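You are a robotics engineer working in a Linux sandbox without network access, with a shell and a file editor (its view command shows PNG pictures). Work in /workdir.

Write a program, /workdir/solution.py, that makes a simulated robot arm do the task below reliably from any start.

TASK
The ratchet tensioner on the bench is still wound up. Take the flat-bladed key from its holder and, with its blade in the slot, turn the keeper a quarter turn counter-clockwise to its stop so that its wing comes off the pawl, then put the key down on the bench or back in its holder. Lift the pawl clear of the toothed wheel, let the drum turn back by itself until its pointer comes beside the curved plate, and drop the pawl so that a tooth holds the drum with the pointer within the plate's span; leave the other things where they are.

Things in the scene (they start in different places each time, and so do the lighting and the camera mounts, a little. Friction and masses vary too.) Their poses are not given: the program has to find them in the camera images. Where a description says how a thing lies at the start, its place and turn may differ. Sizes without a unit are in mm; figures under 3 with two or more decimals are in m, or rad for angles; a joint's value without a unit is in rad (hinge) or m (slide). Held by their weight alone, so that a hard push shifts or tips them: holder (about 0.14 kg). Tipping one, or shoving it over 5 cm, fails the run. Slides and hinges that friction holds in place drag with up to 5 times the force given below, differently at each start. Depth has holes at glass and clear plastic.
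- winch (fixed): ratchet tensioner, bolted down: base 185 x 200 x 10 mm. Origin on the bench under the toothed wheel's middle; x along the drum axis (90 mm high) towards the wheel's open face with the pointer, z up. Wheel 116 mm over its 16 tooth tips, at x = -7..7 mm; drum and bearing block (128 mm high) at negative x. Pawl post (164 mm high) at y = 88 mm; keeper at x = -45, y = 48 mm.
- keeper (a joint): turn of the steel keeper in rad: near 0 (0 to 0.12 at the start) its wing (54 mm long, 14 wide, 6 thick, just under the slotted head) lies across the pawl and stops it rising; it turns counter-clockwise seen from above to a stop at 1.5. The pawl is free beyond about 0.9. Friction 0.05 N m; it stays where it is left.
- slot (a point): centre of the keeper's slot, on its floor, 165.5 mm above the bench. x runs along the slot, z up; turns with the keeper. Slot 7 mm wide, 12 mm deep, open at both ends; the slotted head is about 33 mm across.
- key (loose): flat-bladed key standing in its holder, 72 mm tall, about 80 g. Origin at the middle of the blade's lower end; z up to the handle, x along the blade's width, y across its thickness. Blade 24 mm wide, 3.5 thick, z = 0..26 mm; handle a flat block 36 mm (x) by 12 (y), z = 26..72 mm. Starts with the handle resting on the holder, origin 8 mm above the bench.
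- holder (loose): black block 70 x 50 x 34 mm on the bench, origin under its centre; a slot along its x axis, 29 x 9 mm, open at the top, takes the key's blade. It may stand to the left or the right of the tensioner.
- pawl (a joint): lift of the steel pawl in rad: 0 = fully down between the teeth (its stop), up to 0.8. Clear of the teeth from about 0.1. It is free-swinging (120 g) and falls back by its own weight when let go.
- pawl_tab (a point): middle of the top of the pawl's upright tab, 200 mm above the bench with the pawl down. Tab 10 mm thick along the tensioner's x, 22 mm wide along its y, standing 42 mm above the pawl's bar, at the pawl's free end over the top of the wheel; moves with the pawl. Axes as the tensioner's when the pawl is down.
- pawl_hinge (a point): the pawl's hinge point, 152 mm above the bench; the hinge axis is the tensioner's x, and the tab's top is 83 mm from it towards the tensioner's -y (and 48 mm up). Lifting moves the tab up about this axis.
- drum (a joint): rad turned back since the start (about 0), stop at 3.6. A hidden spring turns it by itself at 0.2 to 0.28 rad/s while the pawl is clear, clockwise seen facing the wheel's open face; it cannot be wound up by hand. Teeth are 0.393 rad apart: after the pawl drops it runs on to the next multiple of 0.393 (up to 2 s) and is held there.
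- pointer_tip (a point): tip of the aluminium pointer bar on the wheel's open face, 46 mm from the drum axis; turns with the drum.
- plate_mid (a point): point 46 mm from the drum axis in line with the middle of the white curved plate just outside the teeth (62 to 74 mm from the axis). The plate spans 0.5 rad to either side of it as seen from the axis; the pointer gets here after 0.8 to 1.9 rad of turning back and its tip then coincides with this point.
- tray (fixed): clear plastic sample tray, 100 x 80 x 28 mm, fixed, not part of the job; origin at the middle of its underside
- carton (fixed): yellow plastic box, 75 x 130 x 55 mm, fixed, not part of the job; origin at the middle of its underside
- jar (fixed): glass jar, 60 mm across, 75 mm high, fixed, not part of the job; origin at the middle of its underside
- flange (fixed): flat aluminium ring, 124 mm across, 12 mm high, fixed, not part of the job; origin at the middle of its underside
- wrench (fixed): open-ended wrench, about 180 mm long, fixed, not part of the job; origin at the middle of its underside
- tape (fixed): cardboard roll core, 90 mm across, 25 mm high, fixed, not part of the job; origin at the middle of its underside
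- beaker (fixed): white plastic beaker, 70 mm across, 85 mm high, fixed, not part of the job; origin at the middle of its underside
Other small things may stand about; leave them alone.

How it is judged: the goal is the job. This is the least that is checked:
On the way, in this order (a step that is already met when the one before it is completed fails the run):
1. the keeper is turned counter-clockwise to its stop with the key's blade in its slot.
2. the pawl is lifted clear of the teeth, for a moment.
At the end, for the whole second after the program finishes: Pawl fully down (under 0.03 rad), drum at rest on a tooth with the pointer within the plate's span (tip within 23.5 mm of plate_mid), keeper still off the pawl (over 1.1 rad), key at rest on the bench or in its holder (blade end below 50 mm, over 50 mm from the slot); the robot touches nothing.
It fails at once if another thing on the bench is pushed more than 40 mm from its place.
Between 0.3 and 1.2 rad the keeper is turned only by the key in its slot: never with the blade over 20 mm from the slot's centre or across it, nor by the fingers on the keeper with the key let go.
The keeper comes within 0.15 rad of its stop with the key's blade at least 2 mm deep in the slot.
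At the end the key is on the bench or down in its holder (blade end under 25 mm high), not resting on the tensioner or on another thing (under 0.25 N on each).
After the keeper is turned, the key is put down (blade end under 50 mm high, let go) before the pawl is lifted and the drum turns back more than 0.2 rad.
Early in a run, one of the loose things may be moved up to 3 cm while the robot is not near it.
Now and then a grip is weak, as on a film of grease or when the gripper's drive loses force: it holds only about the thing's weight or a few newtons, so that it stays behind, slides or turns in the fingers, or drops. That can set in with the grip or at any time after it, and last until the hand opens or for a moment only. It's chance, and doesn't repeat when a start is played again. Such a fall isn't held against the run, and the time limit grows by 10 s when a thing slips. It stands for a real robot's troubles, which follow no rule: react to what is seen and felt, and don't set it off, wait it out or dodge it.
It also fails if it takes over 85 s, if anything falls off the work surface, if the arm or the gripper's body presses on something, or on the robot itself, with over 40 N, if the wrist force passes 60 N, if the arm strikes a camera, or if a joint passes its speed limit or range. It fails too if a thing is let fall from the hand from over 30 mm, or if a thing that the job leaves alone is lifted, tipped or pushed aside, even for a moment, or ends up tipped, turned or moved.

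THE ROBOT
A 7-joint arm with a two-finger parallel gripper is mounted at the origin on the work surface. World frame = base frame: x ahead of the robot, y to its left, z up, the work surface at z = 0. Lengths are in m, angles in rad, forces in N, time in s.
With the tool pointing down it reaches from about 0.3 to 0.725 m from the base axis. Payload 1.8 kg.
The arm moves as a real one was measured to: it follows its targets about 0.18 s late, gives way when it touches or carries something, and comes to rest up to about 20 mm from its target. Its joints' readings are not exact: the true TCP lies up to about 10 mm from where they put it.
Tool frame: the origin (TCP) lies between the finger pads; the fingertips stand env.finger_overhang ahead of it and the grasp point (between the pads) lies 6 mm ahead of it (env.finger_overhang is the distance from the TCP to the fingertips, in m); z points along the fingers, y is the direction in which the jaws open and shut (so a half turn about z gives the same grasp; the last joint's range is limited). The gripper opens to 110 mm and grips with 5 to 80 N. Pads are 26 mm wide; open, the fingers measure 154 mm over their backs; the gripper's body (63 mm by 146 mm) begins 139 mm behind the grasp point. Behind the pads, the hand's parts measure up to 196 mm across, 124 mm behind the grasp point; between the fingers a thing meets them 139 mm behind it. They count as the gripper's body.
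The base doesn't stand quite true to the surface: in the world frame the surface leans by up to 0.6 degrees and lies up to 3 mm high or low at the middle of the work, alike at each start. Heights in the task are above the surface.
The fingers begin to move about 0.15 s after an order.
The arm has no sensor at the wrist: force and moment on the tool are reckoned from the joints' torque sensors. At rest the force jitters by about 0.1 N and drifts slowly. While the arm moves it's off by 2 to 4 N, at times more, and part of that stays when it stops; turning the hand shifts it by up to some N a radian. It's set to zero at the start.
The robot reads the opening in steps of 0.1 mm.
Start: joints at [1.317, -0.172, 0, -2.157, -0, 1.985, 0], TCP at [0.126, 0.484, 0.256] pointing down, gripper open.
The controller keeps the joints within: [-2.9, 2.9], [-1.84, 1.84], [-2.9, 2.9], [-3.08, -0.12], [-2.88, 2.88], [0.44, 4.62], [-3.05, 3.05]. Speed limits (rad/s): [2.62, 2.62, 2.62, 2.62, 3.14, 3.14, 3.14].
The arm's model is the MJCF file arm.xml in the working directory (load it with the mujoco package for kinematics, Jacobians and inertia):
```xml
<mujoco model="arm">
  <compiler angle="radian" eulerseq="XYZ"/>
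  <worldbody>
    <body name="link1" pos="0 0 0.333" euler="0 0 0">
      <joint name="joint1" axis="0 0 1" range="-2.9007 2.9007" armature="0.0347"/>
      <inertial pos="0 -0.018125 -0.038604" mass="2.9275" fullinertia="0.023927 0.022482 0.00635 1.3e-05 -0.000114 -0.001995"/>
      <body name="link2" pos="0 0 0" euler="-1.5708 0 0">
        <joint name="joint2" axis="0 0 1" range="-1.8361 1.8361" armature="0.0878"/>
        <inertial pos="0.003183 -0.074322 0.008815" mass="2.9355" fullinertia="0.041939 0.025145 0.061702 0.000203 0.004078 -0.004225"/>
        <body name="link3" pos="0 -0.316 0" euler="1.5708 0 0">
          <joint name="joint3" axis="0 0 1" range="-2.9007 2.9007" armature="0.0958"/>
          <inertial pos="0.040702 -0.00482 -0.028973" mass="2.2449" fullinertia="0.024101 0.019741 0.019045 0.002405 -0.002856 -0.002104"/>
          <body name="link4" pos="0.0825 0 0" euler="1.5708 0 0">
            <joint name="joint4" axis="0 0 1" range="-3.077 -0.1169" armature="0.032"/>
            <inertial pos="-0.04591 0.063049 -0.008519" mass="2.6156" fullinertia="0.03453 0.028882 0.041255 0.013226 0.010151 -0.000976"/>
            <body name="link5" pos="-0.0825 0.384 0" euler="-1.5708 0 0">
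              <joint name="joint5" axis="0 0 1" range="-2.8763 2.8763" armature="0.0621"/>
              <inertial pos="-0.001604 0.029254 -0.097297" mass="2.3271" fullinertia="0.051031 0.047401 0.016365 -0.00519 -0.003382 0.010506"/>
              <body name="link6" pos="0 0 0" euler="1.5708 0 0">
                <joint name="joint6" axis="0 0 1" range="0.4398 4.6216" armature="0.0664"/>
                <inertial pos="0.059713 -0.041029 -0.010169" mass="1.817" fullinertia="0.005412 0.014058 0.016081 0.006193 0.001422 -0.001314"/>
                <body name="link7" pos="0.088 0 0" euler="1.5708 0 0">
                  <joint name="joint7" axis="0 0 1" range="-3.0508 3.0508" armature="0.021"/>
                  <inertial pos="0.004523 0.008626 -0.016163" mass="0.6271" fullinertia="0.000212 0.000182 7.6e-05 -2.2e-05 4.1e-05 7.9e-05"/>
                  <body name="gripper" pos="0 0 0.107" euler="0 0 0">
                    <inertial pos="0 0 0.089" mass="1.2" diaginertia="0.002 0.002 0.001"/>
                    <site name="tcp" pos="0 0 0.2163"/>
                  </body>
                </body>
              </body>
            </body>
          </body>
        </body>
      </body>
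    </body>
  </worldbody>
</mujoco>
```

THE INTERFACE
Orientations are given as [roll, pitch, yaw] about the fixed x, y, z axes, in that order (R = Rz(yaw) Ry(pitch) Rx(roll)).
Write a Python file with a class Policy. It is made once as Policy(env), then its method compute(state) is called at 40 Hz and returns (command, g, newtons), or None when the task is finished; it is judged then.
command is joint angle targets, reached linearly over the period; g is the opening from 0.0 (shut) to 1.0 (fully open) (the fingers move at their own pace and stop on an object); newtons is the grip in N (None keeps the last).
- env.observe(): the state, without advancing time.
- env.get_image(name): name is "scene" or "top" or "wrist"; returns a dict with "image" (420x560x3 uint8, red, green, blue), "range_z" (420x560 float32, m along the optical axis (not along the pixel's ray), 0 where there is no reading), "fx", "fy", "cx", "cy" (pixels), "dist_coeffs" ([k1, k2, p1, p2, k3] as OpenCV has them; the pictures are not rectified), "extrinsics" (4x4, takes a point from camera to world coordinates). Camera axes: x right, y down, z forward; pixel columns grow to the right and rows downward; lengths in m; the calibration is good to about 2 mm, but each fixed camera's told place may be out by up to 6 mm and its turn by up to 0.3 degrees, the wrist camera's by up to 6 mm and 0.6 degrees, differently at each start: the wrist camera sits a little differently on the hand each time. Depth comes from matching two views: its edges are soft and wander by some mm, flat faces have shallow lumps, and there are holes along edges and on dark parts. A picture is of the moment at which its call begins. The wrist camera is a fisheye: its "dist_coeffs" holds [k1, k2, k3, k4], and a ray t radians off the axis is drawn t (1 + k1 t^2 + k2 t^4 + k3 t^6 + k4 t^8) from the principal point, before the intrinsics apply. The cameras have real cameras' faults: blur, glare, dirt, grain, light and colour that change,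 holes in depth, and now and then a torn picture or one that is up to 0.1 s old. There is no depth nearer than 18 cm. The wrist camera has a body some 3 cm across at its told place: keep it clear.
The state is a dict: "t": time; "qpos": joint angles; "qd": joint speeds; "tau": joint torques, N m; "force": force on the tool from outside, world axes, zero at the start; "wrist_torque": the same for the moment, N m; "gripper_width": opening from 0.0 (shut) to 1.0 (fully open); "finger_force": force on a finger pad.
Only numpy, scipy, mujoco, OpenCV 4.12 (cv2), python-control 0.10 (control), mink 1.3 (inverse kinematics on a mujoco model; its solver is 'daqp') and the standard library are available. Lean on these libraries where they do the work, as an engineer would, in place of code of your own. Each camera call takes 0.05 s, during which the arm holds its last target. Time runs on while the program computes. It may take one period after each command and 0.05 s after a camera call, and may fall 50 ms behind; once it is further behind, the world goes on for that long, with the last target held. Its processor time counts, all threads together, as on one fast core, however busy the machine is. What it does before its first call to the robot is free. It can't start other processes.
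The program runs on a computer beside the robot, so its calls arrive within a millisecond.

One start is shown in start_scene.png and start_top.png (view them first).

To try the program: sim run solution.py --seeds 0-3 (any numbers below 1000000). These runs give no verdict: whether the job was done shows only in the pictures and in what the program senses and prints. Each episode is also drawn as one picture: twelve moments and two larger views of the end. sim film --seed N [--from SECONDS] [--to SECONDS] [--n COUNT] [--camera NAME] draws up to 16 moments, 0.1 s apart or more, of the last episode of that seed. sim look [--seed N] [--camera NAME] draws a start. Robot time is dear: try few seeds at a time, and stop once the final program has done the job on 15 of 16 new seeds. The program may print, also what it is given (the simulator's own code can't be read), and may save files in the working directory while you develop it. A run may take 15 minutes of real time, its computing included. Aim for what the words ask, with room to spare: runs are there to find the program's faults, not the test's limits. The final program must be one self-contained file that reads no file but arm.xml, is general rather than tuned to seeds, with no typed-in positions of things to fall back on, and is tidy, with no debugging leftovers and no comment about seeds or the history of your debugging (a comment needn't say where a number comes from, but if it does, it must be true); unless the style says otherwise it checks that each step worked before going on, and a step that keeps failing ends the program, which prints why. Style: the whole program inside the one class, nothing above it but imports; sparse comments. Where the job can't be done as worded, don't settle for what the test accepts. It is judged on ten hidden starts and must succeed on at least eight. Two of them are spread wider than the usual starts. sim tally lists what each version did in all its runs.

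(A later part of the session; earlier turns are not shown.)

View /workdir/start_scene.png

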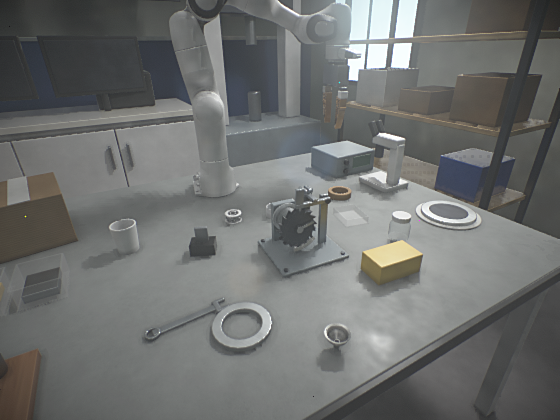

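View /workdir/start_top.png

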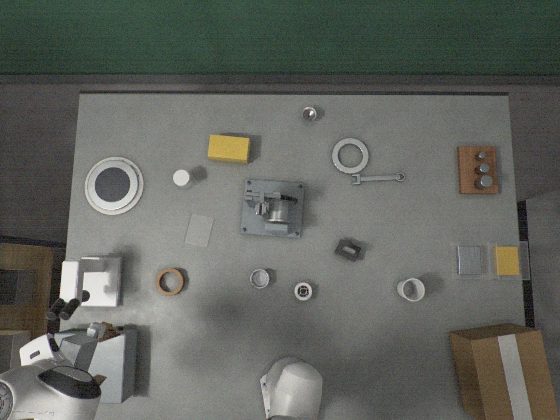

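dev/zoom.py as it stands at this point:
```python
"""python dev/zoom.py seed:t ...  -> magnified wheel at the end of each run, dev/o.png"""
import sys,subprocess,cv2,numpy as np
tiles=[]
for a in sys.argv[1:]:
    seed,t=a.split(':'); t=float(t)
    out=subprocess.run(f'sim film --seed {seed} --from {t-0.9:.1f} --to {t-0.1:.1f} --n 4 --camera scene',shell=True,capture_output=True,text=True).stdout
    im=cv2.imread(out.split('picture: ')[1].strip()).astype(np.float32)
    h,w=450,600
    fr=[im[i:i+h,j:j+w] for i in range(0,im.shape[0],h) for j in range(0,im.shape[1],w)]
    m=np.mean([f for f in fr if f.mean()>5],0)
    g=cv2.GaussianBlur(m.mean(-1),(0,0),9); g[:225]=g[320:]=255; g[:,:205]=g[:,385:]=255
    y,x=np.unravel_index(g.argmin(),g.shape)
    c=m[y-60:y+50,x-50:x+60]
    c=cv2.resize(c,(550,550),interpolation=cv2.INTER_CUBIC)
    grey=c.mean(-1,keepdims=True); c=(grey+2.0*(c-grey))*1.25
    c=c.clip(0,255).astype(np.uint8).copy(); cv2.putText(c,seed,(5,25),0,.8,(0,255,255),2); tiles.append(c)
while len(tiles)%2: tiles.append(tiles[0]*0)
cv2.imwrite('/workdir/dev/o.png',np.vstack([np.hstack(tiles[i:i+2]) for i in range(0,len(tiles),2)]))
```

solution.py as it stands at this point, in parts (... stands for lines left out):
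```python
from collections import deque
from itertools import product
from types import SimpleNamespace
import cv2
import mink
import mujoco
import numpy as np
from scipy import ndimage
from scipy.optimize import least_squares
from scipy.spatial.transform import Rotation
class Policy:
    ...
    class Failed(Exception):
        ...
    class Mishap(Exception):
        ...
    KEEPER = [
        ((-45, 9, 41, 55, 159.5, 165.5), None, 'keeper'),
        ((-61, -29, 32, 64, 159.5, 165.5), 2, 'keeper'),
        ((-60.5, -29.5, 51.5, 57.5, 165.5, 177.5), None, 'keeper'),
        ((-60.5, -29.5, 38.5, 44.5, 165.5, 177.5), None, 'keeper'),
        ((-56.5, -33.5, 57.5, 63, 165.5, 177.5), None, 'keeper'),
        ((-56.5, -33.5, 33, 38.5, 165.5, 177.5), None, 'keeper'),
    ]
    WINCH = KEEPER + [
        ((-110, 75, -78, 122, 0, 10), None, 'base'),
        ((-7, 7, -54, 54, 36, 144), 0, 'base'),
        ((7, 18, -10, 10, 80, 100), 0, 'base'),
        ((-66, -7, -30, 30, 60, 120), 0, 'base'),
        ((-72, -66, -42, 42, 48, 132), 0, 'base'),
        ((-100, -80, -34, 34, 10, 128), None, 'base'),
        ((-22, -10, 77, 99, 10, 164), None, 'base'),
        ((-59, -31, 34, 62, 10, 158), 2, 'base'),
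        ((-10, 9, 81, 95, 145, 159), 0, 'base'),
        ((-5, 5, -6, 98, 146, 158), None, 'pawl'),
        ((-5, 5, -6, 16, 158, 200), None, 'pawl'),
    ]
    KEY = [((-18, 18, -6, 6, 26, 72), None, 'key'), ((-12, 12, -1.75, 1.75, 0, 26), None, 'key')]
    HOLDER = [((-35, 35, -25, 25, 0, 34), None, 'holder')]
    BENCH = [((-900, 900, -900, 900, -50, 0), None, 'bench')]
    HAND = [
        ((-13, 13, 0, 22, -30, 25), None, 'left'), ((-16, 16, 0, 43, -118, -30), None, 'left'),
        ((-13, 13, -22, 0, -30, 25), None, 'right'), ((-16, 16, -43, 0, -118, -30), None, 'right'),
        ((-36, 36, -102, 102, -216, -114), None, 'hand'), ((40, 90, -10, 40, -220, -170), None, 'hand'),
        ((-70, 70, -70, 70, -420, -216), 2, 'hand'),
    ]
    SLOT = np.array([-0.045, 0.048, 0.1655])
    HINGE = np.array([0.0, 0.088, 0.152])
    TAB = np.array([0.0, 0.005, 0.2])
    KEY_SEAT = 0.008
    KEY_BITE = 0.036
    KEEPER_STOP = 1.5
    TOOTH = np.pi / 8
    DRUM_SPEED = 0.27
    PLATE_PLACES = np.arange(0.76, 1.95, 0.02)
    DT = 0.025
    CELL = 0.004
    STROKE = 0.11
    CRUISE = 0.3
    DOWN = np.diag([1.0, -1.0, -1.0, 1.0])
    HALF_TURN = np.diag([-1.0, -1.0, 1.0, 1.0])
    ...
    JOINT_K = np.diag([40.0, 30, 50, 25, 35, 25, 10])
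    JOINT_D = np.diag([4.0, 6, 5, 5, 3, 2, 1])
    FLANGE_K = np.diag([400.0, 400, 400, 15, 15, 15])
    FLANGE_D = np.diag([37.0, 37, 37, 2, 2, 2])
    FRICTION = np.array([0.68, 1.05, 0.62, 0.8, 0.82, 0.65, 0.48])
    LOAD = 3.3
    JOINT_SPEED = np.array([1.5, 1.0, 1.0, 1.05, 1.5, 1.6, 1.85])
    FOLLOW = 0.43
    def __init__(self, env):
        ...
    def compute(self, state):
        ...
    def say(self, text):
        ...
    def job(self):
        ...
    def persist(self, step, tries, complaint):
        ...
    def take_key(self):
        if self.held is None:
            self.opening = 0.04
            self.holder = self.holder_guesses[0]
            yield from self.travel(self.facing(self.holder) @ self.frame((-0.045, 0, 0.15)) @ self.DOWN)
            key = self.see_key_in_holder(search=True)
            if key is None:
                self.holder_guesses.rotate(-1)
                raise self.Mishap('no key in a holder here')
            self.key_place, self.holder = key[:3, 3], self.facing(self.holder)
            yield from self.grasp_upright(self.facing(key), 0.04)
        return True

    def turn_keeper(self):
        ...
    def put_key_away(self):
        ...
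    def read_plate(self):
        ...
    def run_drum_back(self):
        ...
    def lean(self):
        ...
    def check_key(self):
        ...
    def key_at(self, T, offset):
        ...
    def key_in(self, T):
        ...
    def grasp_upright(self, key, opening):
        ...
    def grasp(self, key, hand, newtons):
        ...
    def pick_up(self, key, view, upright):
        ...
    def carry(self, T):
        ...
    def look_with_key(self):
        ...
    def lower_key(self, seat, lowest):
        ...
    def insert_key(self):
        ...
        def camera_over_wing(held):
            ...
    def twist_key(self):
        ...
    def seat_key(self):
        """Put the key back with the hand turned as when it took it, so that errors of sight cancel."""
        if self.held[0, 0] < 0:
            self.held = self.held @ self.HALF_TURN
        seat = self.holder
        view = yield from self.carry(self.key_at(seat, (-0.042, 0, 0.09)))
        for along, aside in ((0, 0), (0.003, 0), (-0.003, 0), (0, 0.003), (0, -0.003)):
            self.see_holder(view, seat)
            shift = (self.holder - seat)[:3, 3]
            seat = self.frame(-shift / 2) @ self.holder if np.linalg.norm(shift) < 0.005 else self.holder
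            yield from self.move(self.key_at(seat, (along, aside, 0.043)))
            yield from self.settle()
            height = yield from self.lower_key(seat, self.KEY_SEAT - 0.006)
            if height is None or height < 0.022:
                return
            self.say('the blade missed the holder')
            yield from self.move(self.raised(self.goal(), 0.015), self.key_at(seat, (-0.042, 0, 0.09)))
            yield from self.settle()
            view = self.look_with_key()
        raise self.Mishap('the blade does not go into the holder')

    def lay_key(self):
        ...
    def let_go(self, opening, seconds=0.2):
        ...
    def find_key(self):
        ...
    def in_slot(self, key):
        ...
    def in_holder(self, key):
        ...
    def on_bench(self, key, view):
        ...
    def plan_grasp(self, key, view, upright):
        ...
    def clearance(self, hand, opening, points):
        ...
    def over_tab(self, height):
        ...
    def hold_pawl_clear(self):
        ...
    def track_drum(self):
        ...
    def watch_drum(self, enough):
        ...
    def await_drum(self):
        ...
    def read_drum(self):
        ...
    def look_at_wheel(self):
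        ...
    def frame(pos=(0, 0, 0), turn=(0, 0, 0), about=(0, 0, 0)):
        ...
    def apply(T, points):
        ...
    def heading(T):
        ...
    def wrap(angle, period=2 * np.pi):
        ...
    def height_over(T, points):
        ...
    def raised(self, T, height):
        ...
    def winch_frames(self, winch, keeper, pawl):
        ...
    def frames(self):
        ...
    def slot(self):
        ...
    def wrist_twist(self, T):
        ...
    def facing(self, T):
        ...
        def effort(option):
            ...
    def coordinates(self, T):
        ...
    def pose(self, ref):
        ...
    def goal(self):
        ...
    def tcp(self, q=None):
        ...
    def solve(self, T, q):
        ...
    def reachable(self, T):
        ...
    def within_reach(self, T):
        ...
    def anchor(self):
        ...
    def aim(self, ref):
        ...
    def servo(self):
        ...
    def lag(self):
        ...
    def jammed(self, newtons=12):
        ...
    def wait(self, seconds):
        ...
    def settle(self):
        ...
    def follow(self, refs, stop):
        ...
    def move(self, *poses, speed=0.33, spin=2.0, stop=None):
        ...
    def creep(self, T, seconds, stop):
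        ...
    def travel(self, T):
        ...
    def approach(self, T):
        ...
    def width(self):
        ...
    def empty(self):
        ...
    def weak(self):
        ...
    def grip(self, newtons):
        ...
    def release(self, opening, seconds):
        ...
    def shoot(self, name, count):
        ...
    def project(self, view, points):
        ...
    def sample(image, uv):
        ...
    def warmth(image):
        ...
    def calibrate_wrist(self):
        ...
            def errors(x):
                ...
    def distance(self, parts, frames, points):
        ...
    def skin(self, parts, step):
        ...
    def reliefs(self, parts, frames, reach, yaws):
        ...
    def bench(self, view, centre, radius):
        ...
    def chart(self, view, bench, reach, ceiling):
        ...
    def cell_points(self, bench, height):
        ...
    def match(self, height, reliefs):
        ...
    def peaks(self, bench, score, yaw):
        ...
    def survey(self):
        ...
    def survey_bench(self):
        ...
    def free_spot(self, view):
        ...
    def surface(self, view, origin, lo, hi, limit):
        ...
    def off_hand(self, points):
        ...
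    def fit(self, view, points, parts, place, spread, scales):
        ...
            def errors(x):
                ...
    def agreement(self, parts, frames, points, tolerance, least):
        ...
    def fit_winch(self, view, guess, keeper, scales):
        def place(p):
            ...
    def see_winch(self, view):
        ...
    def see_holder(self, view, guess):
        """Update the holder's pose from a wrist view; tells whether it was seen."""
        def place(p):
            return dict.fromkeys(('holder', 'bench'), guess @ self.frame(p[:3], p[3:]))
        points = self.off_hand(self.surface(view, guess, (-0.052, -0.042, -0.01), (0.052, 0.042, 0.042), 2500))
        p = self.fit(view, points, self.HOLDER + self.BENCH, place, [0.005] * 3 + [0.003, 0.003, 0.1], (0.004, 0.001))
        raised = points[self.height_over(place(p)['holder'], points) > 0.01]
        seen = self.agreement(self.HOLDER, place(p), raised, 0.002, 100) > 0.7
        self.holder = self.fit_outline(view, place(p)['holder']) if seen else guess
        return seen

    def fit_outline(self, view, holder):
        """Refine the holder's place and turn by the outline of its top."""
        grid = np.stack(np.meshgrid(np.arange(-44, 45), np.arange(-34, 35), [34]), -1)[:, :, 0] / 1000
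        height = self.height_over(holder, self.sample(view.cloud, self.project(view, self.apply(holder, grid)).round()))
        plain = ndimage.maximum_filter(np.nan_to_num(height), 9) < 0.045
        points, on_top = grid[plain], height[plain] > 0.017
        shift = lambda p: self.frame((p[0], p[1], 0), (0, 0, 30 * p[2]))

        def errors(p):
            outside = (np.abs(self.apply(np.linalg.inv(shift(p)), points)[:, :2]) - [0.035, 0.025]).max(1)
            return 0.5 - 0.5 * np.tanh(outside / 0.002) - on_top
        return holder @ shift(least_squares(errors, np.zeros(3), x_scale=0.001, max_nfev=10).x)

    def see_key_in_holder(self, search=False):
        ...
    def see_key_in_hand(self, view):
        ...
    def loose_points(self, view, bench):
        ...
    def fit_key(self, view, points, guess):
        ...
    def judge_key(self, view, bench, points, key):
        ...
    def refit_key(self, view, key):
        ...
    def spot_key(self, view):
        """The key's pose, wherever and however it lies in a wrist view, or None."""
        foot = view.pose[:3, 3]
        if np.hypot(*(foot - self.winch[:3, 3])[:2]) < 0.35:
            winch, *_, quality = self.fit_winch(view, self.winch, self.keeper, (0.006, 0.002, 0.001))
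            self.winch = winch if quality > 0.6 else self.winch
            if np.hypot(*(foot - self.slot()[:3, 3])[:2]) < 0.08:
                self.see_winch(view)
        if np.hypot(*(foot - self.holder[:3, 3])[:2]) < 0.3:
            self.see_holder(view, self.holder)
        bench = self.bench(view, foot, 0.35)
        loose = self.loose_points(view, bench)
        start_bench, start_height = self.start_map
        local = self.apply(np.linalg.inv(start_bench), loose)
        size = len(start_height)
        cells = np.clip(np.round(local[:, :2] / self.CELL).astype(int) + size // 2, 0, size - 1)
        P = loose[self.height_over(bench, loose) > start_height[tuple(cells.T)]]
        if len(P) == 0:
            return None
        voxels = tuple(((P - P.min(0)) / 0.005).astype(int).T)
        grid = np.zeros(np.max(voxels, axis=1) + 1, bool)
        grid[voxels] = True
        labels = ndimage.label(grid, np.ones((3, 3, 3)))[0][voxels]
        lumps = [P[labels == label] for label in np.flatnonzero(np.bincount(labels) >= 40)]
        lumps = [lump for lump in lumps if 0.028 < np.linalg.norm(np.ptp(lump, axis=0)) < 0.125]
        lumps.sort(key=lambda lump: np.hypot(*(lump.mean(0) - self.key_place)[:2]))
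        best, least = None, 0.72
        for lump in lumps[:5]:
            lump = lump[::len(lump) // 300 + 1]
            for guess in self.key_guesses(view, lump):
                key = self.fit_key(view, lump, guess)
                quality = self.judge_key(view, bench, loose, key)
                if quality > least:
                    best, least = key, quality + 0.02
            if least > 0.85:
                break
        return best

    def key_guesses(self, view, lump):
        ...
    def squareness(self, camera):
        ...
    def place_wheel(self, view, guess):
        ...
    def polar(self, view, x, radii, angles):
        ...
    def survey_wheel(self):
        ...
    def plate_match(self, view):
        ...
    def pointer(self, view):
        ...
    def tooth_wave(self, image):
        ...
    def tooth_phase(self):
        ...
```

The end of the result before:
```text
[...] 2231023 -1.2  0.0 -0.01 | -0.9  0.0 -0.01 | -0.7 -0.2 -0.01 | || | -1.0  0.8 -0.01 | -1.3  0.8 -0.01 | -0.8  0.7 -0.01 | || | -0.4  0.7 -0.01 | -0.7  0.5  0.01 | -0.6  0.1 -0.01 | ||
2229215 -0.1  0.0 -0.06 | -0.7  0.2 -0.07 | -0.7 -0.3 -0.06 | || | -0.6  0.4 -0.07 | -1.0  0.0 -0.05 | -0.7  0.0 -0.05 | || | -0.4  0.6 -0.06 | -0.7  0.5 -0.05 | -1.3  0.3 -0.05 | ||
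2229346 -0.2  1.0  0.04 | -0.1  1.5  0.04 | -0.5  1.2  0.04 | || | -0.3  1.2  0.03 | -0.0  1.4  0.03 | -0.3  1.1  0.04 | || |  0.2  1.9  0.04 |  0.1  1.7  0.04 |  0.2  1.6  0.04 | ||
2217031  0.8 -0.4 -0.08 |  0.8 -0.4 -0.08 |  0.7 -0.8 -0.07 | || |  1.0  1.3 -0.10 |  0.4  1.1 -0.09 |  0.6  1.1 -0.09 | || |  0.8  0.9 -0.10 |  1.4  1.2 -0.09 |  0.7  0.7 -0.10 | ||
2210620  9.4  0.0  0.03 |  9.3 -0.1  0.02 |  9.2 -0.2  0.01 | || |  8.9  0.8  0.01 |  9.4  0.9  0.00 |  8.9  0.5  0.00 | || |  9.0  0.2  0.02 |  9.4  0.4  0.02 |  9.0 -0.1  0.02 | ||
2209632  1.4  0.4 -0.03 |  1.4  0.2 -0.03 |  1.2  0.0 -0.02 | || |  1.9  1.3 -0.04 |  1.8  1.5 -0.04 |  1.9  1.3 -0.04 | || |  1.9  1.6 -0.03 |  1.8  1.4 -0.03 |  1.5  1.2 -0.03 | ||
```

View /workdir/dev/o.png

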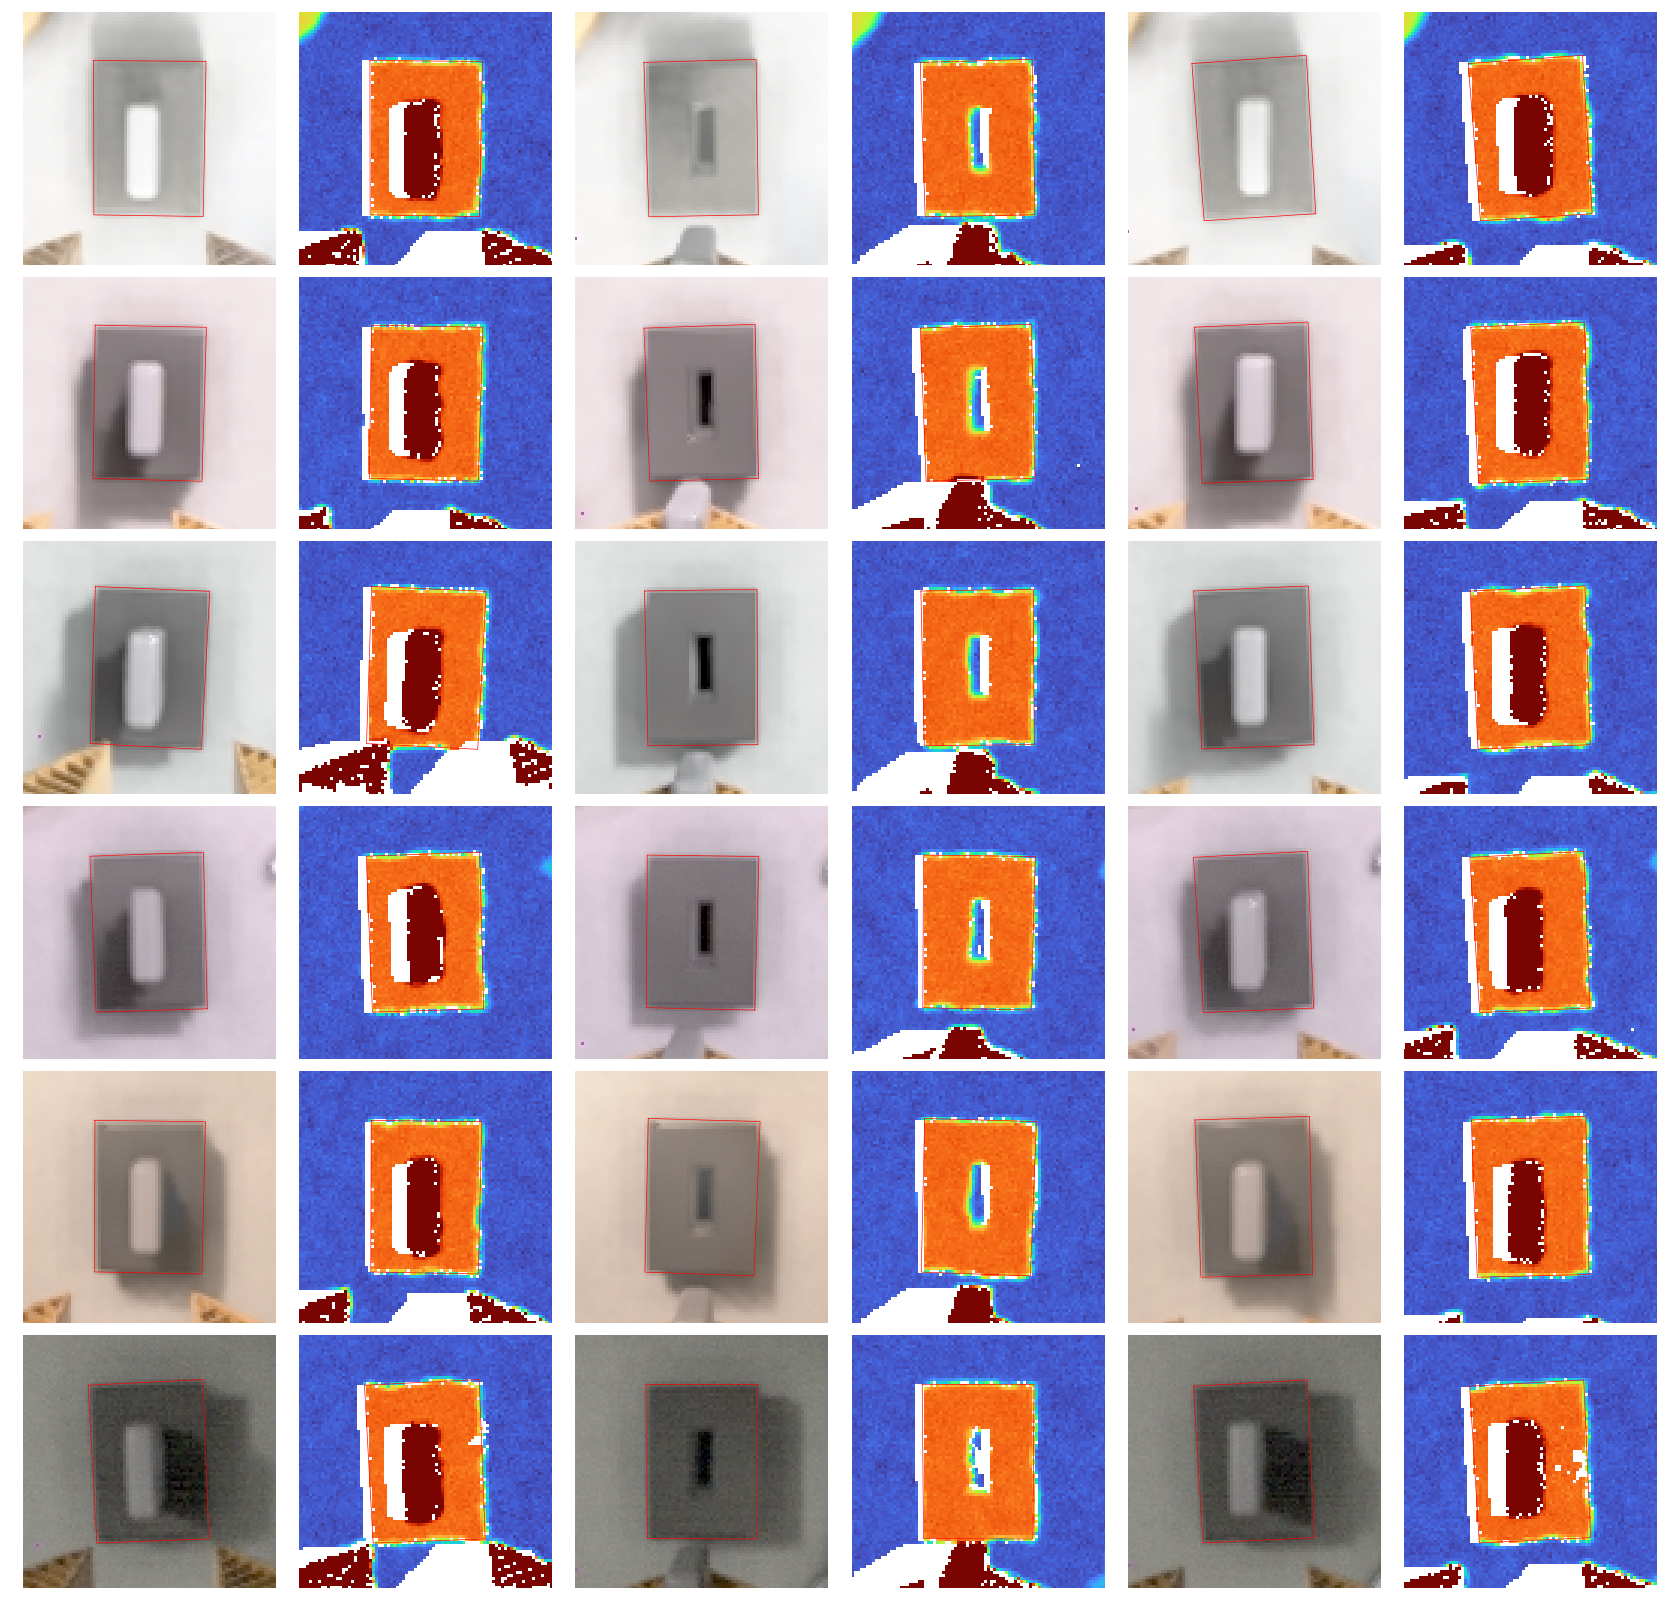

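```bash
cd /workdir && python - <<'E'
s=open('solution.py').read()
def r(a,b):
    global s
    assert s.count(a)==1,a
    s=s.replace(a,b)
r("""        self.holder = self.fit_outline(view, place(p)['holder']) if seen else guess
""","""        self.holder = place(p)['holder'] if seen else guess
        if seen and np.hypot(*(view.pose - self.holder)[:2, 3]) < 0.08:
            self.holder = self.fit_outline(view, self.holder)
""")
r('"""Refine the holder\'s place and turn by the outline of its top."""','"""Refine the holder\'s place and turn by the outline of its top, seen from above."""')
r("height[plain] > 0.017","height[plain] > 0.02")
r("""        seat = self.holder
        view = yield from self.carry(self.key_at(seat, (-0.042, 0, 0.09)))""","""        view = yield from self.carry(self.key_at(self.holder, (-0.045, 0, 0.09)))""")
r("""            self.see_holder(view, seat)
            shift = (self.holder - seat)[:3, 3]
            seat = self.frame(-shift / 2) @ self.holder if np.linalg.norm(shift) < 0.005 else self.holder
            yield from self.move(self.key_at(seat, (along, aside, 0.043)))""","""            self.see_holder(view, self.holder)
            yield from self.move(self.key_at(self.holder, (along, aside, 0.043)))""")
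r("self.lower_key(seat, self.KEY_SEAT - 0.006)","self.lower_key(self.holder, self.KEY_SEAT - 0.006)")
r("self.key_at(seat, (-0.042, 0, 0.09))","self.key_at(self.holder, (-0.045, 0, 0.09))")
r("self.frame((-0.045, 0, 0.15))","self.frame((-0.05, 0, 0.15))")
open('solution.py','w').write(s)
E
sed -n '/def seat_key/,/def lay_key/p' solution.py; awk 'length>120{print FNR": "length}' solution.py; python dev/t33.py | cut -c1-200 | head -4
md5sum solution.py && sim run solution.py --seeds 500-503 | tee dev/b1.txt; python dev/zoom.py $(grep -oP 'seed \K\d+: ran \([\d.]+' dev/b1.txt | sed 's/ ran (//')
```

View /workdir/dev/o.png

```text
    def seat_key(self):
        """Put the key back with the hand turned as when it took it, so that errors of sight cancel."""
        if self.held[0, 0] < 0:
            self.held = self.held @ self.HALF_TURN
        view = yield from self.carry(self.key_at(self.holder, (-0.045, 0, 0.09)))
        for along, aside in ((0, 0), (0.003, 0), (-0.003, 0), (0, 0.003), (0, -0.003)):
            self.see_holder(view, self.holder)
            yield from self.move(self.key_at(self.holder, (along, aside, 0.043)))
            yield from self.settle()
            height = yield from self.lower_key(self.holder, self.KEY_SEAT - 0.006)
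            if height is None or height < 0.022:
                return
            self.say('the blade missed the holder')
            yield from self.move(self.raised(self.goal(), 0.015), self.key_at(self.holder, (-0.045, 0, 0.09)))
            yield from self.settle()
            view = self.look_with_key()
        raise self.Mishap('the blade does not go into the holder')

    def lay_key(self):
2238688  0.5  2.4  0.01 |  0.8  2.7  0.00 |  0.3  2.4  0.01 | || |  1.1  3.6  0.02 |  0.7  3.7  0.00 |  0.6  3.3  0.02 | || |  1.3  2.7  0.00 |  0.9  2.8  0.02 |  0.7  2.7  0.02 | ||
2235797 -0.5  2.1  0.02 | -0.7  2.1  0.03 | -1.0  1.7  0.02 | || | -1.4  2.1  0.05 | -1.1  2.4  0.04 | -1.1  2.1  0.03 | || | -0.7  2.5  0.01 | -0.2  2.5  0.03 | -0.9  2.1  0.02 | ||
2229359  2.2 -0.5 -0.00 |  1.9 -0.1  0.00 |  2.0 -0.6  0.00 | || |  2.3  0.7 -0.01 |  2.2  0.8 -0.02 |  1.9  0.6 -0.00 | || |  2.7  1.0 -0.02 |  2.9  0.8 -0.00 |  2.5  0.5 -0.02 | ||
2229293  0.8 -1.2 -0.02 |  0.8 -1.1 -0.01 |  1.2 -0.9 -0.01 | || |  0.7 -0.5 -0.02 |  0.7 -0.6 -0.02 |  1.0 -0.3 -0.02 | || |  0.6 -0.5 -0.01 |  0.7 -0.3 -0.02 |  1.0 -0.1 -0.02 | ||
11ce0fb9a958b9587a15a2b3a0bed270  solution.py
seed 500: ran (42.44 s, 1.57 s of it while the program computed)
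  peaks (forces smoothed over 0.04 s; joint_speed as a share of its limit): {'wrist_N': 6.66, 'joint_speed': 0.6}
  printed:
     20.3 s  keeper at 1.46 rad
     29.5 s  key back in its holder
     40.8 s  pointer at 0.74 rad in the scene camera
     40.8 s  pawl down, drum at 0.79 rad, plate at 0.78 rad
     40.8 s  done
seed 501: ran (45.81 s, 1.58 s of it while the program computed)
  peaks (forces smoothed over 0.04 s; joint_speed as a share of its limit): {'wrist_N': 7.66, 'joint_speed': 0.66}
  printed:
     22.4 s  keeper at 1.48 rad
     30.4 s  key back in its holder
     44.2 s  pointer at 1.16 rad in the scene camera
     44.2 s  pawl down, drum at 1.18 rad, plate at 1.12 rad
     44.2 s  done
seed 502: ran (46.83 s, 1.45 s of it while the program computed)
  peaks (forces smoothed over 0.04 s; joint_speed as a share of its limit): {'wrist_N': 6.32, 'joint_speed': 0.6}
  printed:
     21.6 s  keeper at 1.56 rad
     30.1 s  key back in its holder
     45.1 s  pointer at 1.51 rad in the scene camera
     45.1 s  pawl down, drum at 1.57 rad, plate at 1.56 rad
     45.1 s  done
seed 503: ran (42.89 s, 1.74 s of it while the program computed)
  peaks (forces smoothed over 0.04 s; joint_speed as a share of its limit): {'wrist_N': 7.72, 'joint_speed': 0.51}
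  printed:
     20.3 s  keeper at 1.48 rad
     28.3 s  key back in its holder
     41.2 s  pointer at 1.00 rad in the scene camera
     41.2 s  pawl down, drum at 1.18 rad, plate at 1.08 rad
     41.2 s  done
seed 500 drawn, picture: /workdir/pics/film_100_500.png
seed 501 drawn, picture: /workdir/pics/film_100_501.png
seed 502 drawn, picture: /workdir/pics/film_100_502.png
seed 503 drawn, picture: /workdir/pics/film_100_503.png
4 run
```

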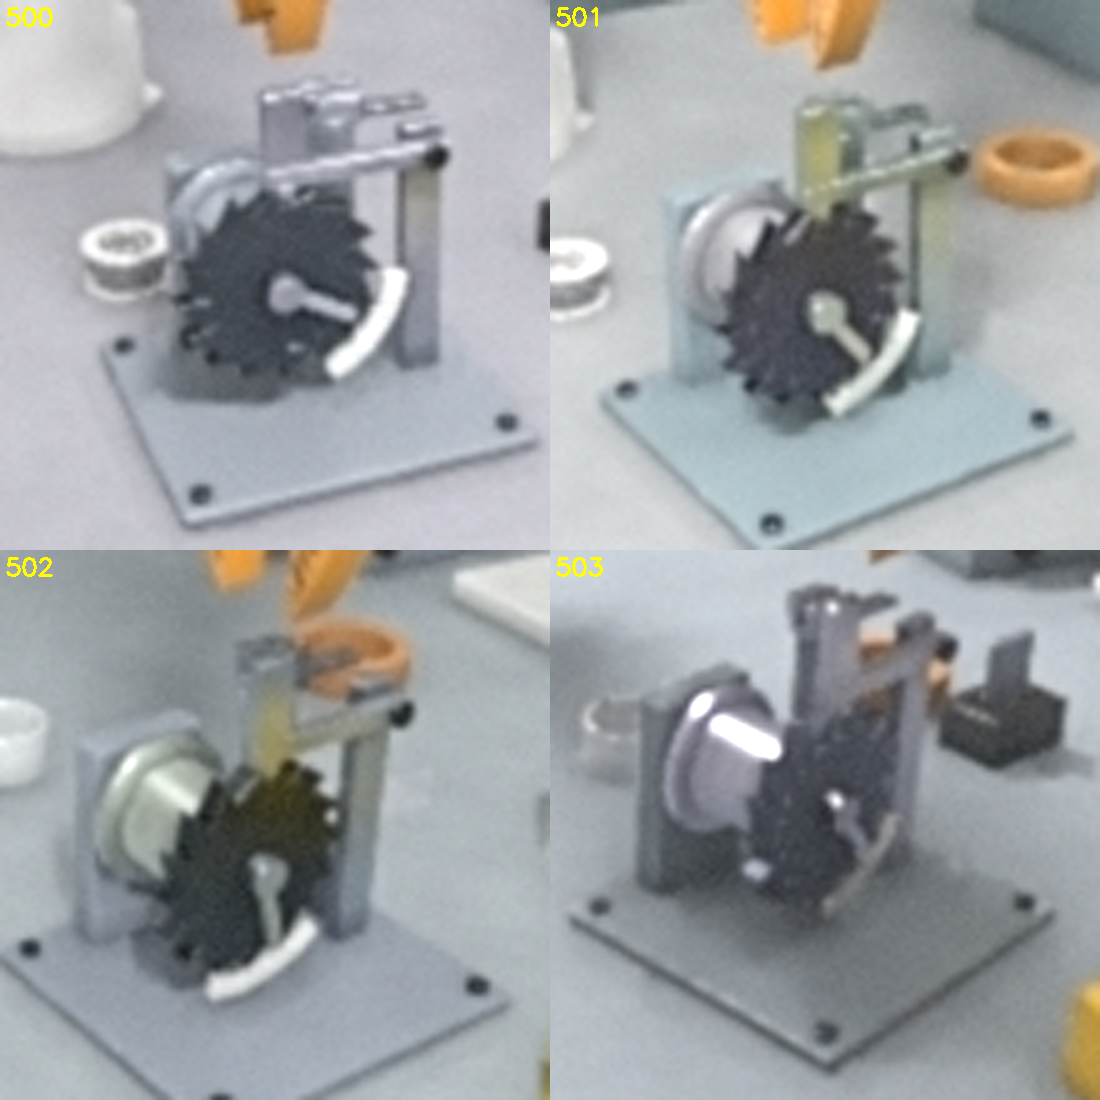

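```bash
cd /workdir && sim run solution.py --seeds 504-507 | tee dev/b2.txt; python dev/zoom.py $(grep -oP 'seed \K\d+: ran \([\d.]+' dev/b2.txt | sed 's/ ran (//')
```

View /workdir/dev/o.png

```text
seed 504: ran (49.69 s, 1.52 s of it while the program computed)
  peaks (forces smoothed over 0.04 s; joint_speed as a share of its limit): {'wrist_N': 7.92, 'joint_speed': 0.6}
  printed:
      8.2 s  the key slipped from the fingers
     25.2 s  keeper at 1.54 rad
     28.6 s  the key slid 3 mm and turned 0.00 rad in the hand
     34.0 s  key back in its holder
     48.0 s  pointer at 1.58 rad in the scene camera
     48.0 s  pawl down, drum at 1.57 rad, plate at 1.72 rad
     48.0 s  done
seed 505: ran (41.84 s, 1.69 s of it while the program computed)
  peaks (forces smoothed over 0.04 s; joint_speed as a share of its limit): {'wrist_N': 7.33, 'joint_speed': 0.64}
  printed:
     20.9 s  keeper at 1.57 rad
     29.1 s  key back in its holder
     40.2 s  pointer at 0.80 rad in the scene camera
     40.2 s  pawl down, drum at 0.79 rad, plate at 0.88 rad
     40.2 s  done
seed 506: ran (46.78 s, 1.41 s of it while the program computed)
  peaks (forces smoothed over 0.04 s; joint_speed as a share of its limit): {'wrist_N': 7.4, 'joint_speed': 0.7}
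  printed:
     22.2 s  keeper at 1.46 rad
     30.2 s  key back in its holder
     45.1 s  pointer at 1.41 rad in the scene camera
     45.1 s  pawl down, drum at 1.57 rad, plate at 1.68 rad
     45.1 s  done
seed 507: ran (45.18 s, 1.83 s of it while the program computed)
  peaks (forces smoothed over 0.04 s; joint_speed as a share of its limit): {'wrist_N': 7.75, 'joint_speed': 0.48}
  printed:
     20.6 s  keeper at 1.48 rad
     29.3 s  key back in its holder
     43.5 s  pointer at 1.59 rad in the scene camera
     43.5 s  pawl down, drum at 1.57 rad, plate at 1.64 rad
     43.5 s  done
seed 504 drawn, picture: /workdir/pics/film_104_504.png
seed 505 drawn, picture: /workdir/pics/film_104_505.png
seed 506 drawn, picture: /workdir/pics/film_104_506.png
seed 507 drawn, picture: /workdir/pics/film_104_507.png
4 run
```

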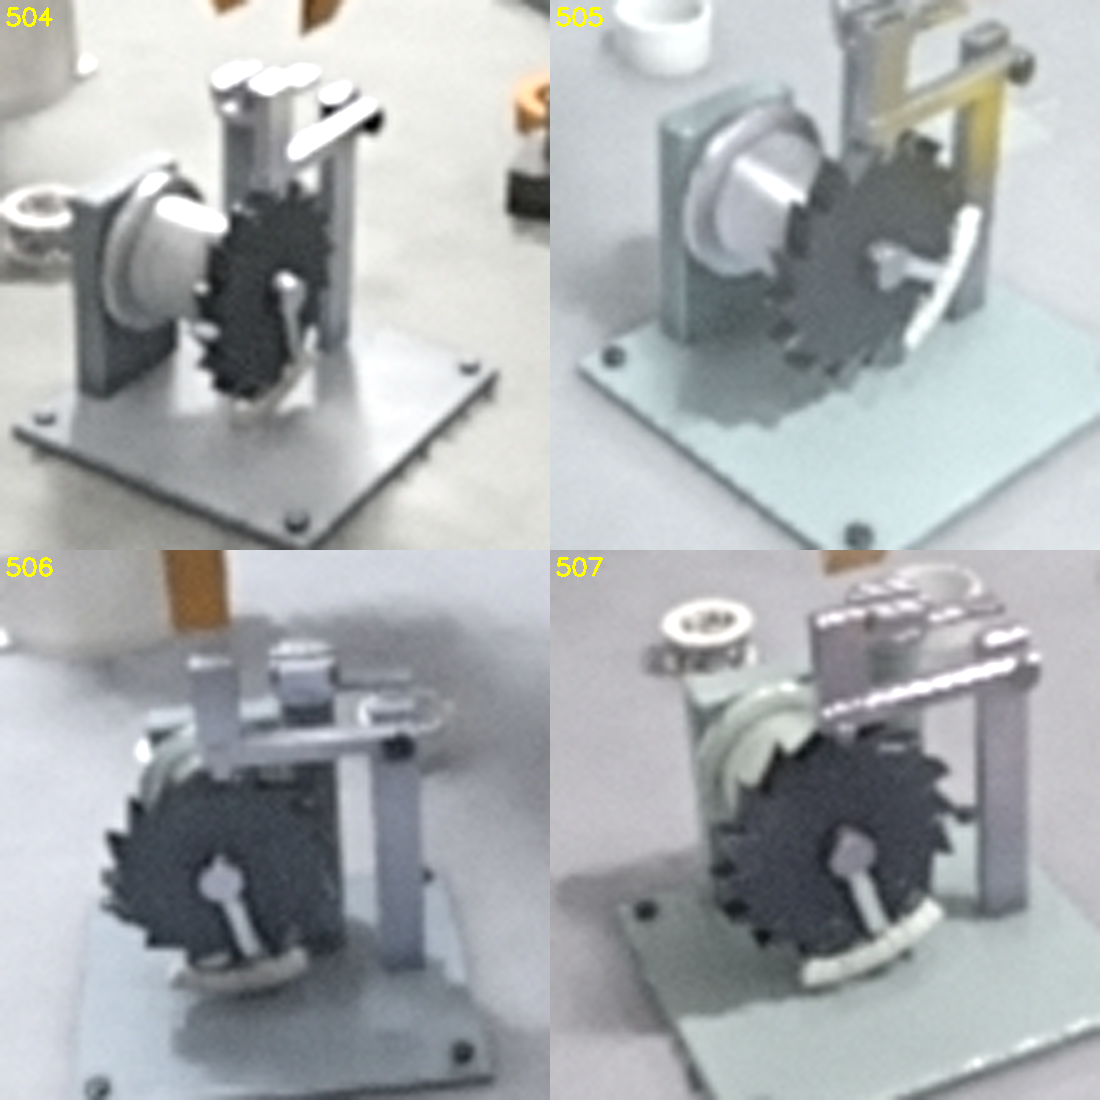

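```bash
cd /workdir && sim run solution.py --seeds 508-511 | tee dev/b3.txt; python dev/zoom.py $(grep -oP 'seed \K\d+: ran \([\d.]+' dev/b3.txt | sed 's/ ran (//')
```

View /workdir/dev/o.png

```text
seed 508: ran (49.38 s, 2.02 s of it while the program computed)
  peaks (forces smoothed over 0.04 s; joint_speed as a share of its limit): {'wrist_N': 6.4, 'joint_speed': 0.63}
  printed:
     23.6 s  keeper at 1.47 rad
     31.6 s  key back in its holder
     47.7 s  pointer at 2.02 rad in the scene camera
     47.7 s  pawl down, drum at 1.96 rad, plate at 1.80 rad
     47.7 s  done
seed 509: ran (43.7 s, 1.9 s of it while the program computed)
  peaks (forces smoothed over 0.04 s; joint_speed as a share of its limit): {'wrist_N': 6.73, 'joint_speed': 0.49}
  printed:
     19.6 s  keeper at 1.52 rad
     27.5 s  key back in its holder
     42.1 s  pointer at 1.58 rad in the scene camera
     42.1 s  pawl down, drum at 1.57 rad, plate at 1.48 rad
     42.1 s  done
seed 510: ran (47.44 s, 2.09 s of it while the program computed)
  peaks (forces smoothed over 0.04 s; joint_speed as a share of its limit): {'wrist_N': 6.35, 'joint_speed': 0.62}
  printed:
     23.1 s  keeper at 1.49 rad
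     31.0 s  key back in its holder
     45.8 s  pointer at 1.55 rad in the scene camera
     45.8 s  pawl down, drum at 1.57 rad, plate at 1.52 rad
     45.8 s  done
seed 511: ran (45.68 s, 2.28 s of it while the program computed)
  peaks (forces smoothed over 0.04 s; joint_speed as a share of its limit): {'wrist_N': 6.79, 'joint_speed': 0.67}
  printed:
     21.8 s  keeper at 1.47 rad
     30.0 s  key back in its holder
     44.0 s  pointer at 1.53 rad in the scene camera
     44.0 s  pawl down, drum at 1.57 rad, plate at 1.52 rad
     44.0 s  done
seed 508 drawn, picture: /workdir/pics/film_108_508.png
seed 509 drawn, picture: /workdir/pics/film_108_509.png
seed 510 drawn, picture: /workdir/pics/film_108_510.png
seed 511 drawn, picture: /workdir/pics/film_108_511.png
4 run
```

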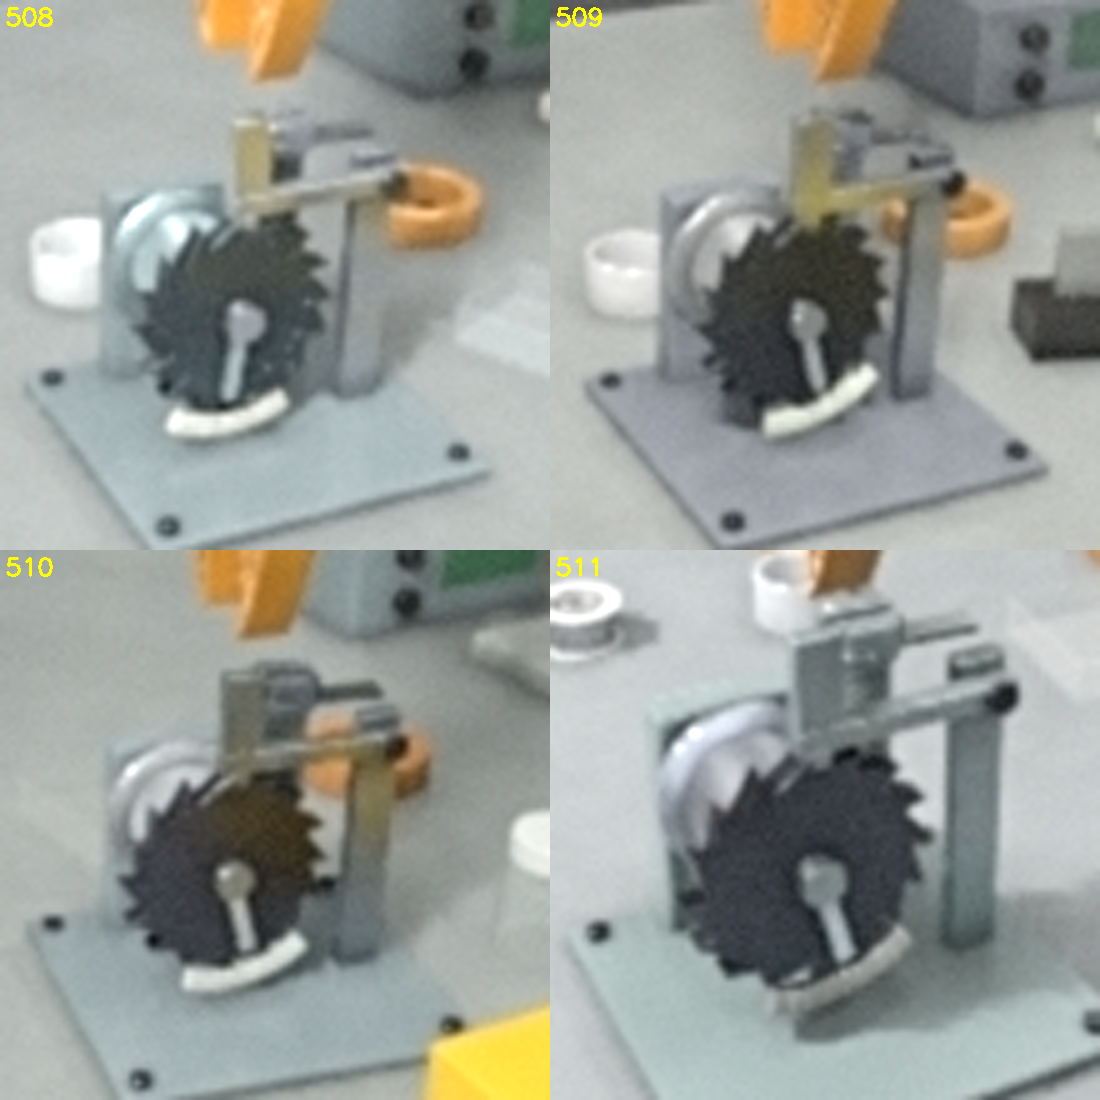

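```bash
cd /workdir && sim run solution.py --seeds 512-515 | tee dev/b4.txt; python dev/zoom.py $(grep -oP 'seed \K\d+: ran \([\d.]+' dev/b4.txt | sed 's/ ran (//'); md5sum solution.py; sim tally | tail -14
```

View /workdir/dev/o.png

```text
seed 512: ran (42.27 s, 1.39 s of it while the program computed)
  peaks (forces smoothed over 0.04 s; joint_speed as a share of its limit): {'wrist_N': 6.14, 'joint_speed': 0.6}
  printed:
     18.9 s  keeper at 1.51 rad
     26.8 s  key back in its holder
     40.7 s  pointer at 1.45 rad in the scene camera
     40.7 s  pawl down, drum at 1.57 rad, plate at 1.60 rad
     40.7 s  done
seed 513: ran (51.45 s, 1.85 s of it while the program computed)
  peaks (forces smoothed over 0.04 s; joint_speed as a share of its limit): {'wrist_N': 7.68, 'joint_speed': 0.6}
  printed:
     18.4 s  leaving the key in the slot to take it anew
     27.8 s  keeper at 1.50 rad
     35.9 s  key back in its holder
     49.8 s  pointer at 1.55 rad in the scene camera
     49.8 s  pawl down, drum at 1.57 rad, plate at 1.68 rad
     49.8 s  done
seed 514: ran (50.65 s, 1.68 s of it while the program computed)
  peaks (forces smoothed over 0.04 s; joint_speed as a share of its limit): {'wrist_N': 6.92, 'joint_speed': 0.67}
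  printed:
     21.6 s  keeper at 1.52 rad
     26.5 s  the blade missed the holder
     30.0 s  the blade missed the holder
     36.5 s  key back in its holder
     49.1 s  pointer at 1.17 rad in the scene camera
     49.1 s  pawl down, drum at 1.18 rad, plate at 1.08 rad
     49.1 s  done
seed 515: ran (44.63 s, 1.55 s of it while the program computed)
  peaks (forces smoothed over 0.04 s; joint_speed as a share of its limit): {'wrist_N': 7.66, 'joint_speed': 0.48}
  printed:
     21.1 s  keeper at 1.49 rad
     29.7 s  key back in its holder
     43.0 s  pointer at 1.16 rad in the scene camera
     43.0 s  pawl down, drum at 1.18 rad, plate at 1.28 rad
     43.0 s  done
seed 512 drawn, picture: /workdir/pics/film_112_512.png
seed 513 drawn, picture: /workdir/pics/film_112_513.png
seed 514 drawn, picture: /workdir/pics/film_112_514.png
seed 515 drawn, picture: /workdir/pics/film_112_515.png
4 run
11ce0fb9a958b9587a15a2b3a0bed270  solution.py
versions 1-12: 26 runs
version 13, solution.py: 8 runs, on seeds 100-107; peak wrist force 8 N, highest fall 0 mm, largest shift of a thing to be left alone 7 mm
version 14, dev/run.py: 1 runs, on seeds 9; peak wrist force 4 N, highest fall 202 mm, largest shift of a thing to be left alone 1 mm
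version 15, dev/run.py: 1 runs, on seeds 105; peak wrist force 6 N, highest fall 0 mm, largest shift of a thing to be left alone 1 mm
version 16, dev/cap2.py: 36 runs, on seeds 200-235; peak wrist force 0 N, highest fall 0 mm, largest shift of a thing to be left alone 0 mm
version 17, dev/run.py: 4 runs, on seeds 203,212,220,226; peak wrist force 2 N, highest fall 0 mm, largest shift of a thing to be left alone 0 mm
version 18, dev/run.py: 4 runs, on seeds 105,203,220-221; peak wrist force 9 N, highest fall 1 mm, largest shift of a thing to be left alone 1 mm
version 19, dev/run.py: 2 runs, on seeds 206,229; peak wrist force 7 N, highest fall 0 mm, largest shift of a thing to be left alone 1 mm
version 20, solution.py: 8 runs, on seeds 300-307; peak wrist force 10 N, highest fall 0 mm, largest shift of a thing to be left alone 2 mm
version 21, dev/run.py: 1 runs, on seeds 304; peak wrist force 8 N, highest fall 0 mm, largest shift of a thing to be left alone 0 mm
version 22, solution.py: 4 runs, on seeds 400-403; peak wrist force 8 N, highest fall 0 mm, largest shift of a thing to be left alone 2 mm
version 23, dev/run.py: 1 runs, on seeds 400; peak wrist force 8 N, highest fall 0 mm, largest shift of a thing to be left alone 0 mm
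version 24, solution.py as it stands: 16 runs, on seeds 500-515; peak wrist force 8 N, highest fall 0 mm, largest shift of a thing to be left alone 8 mm
```

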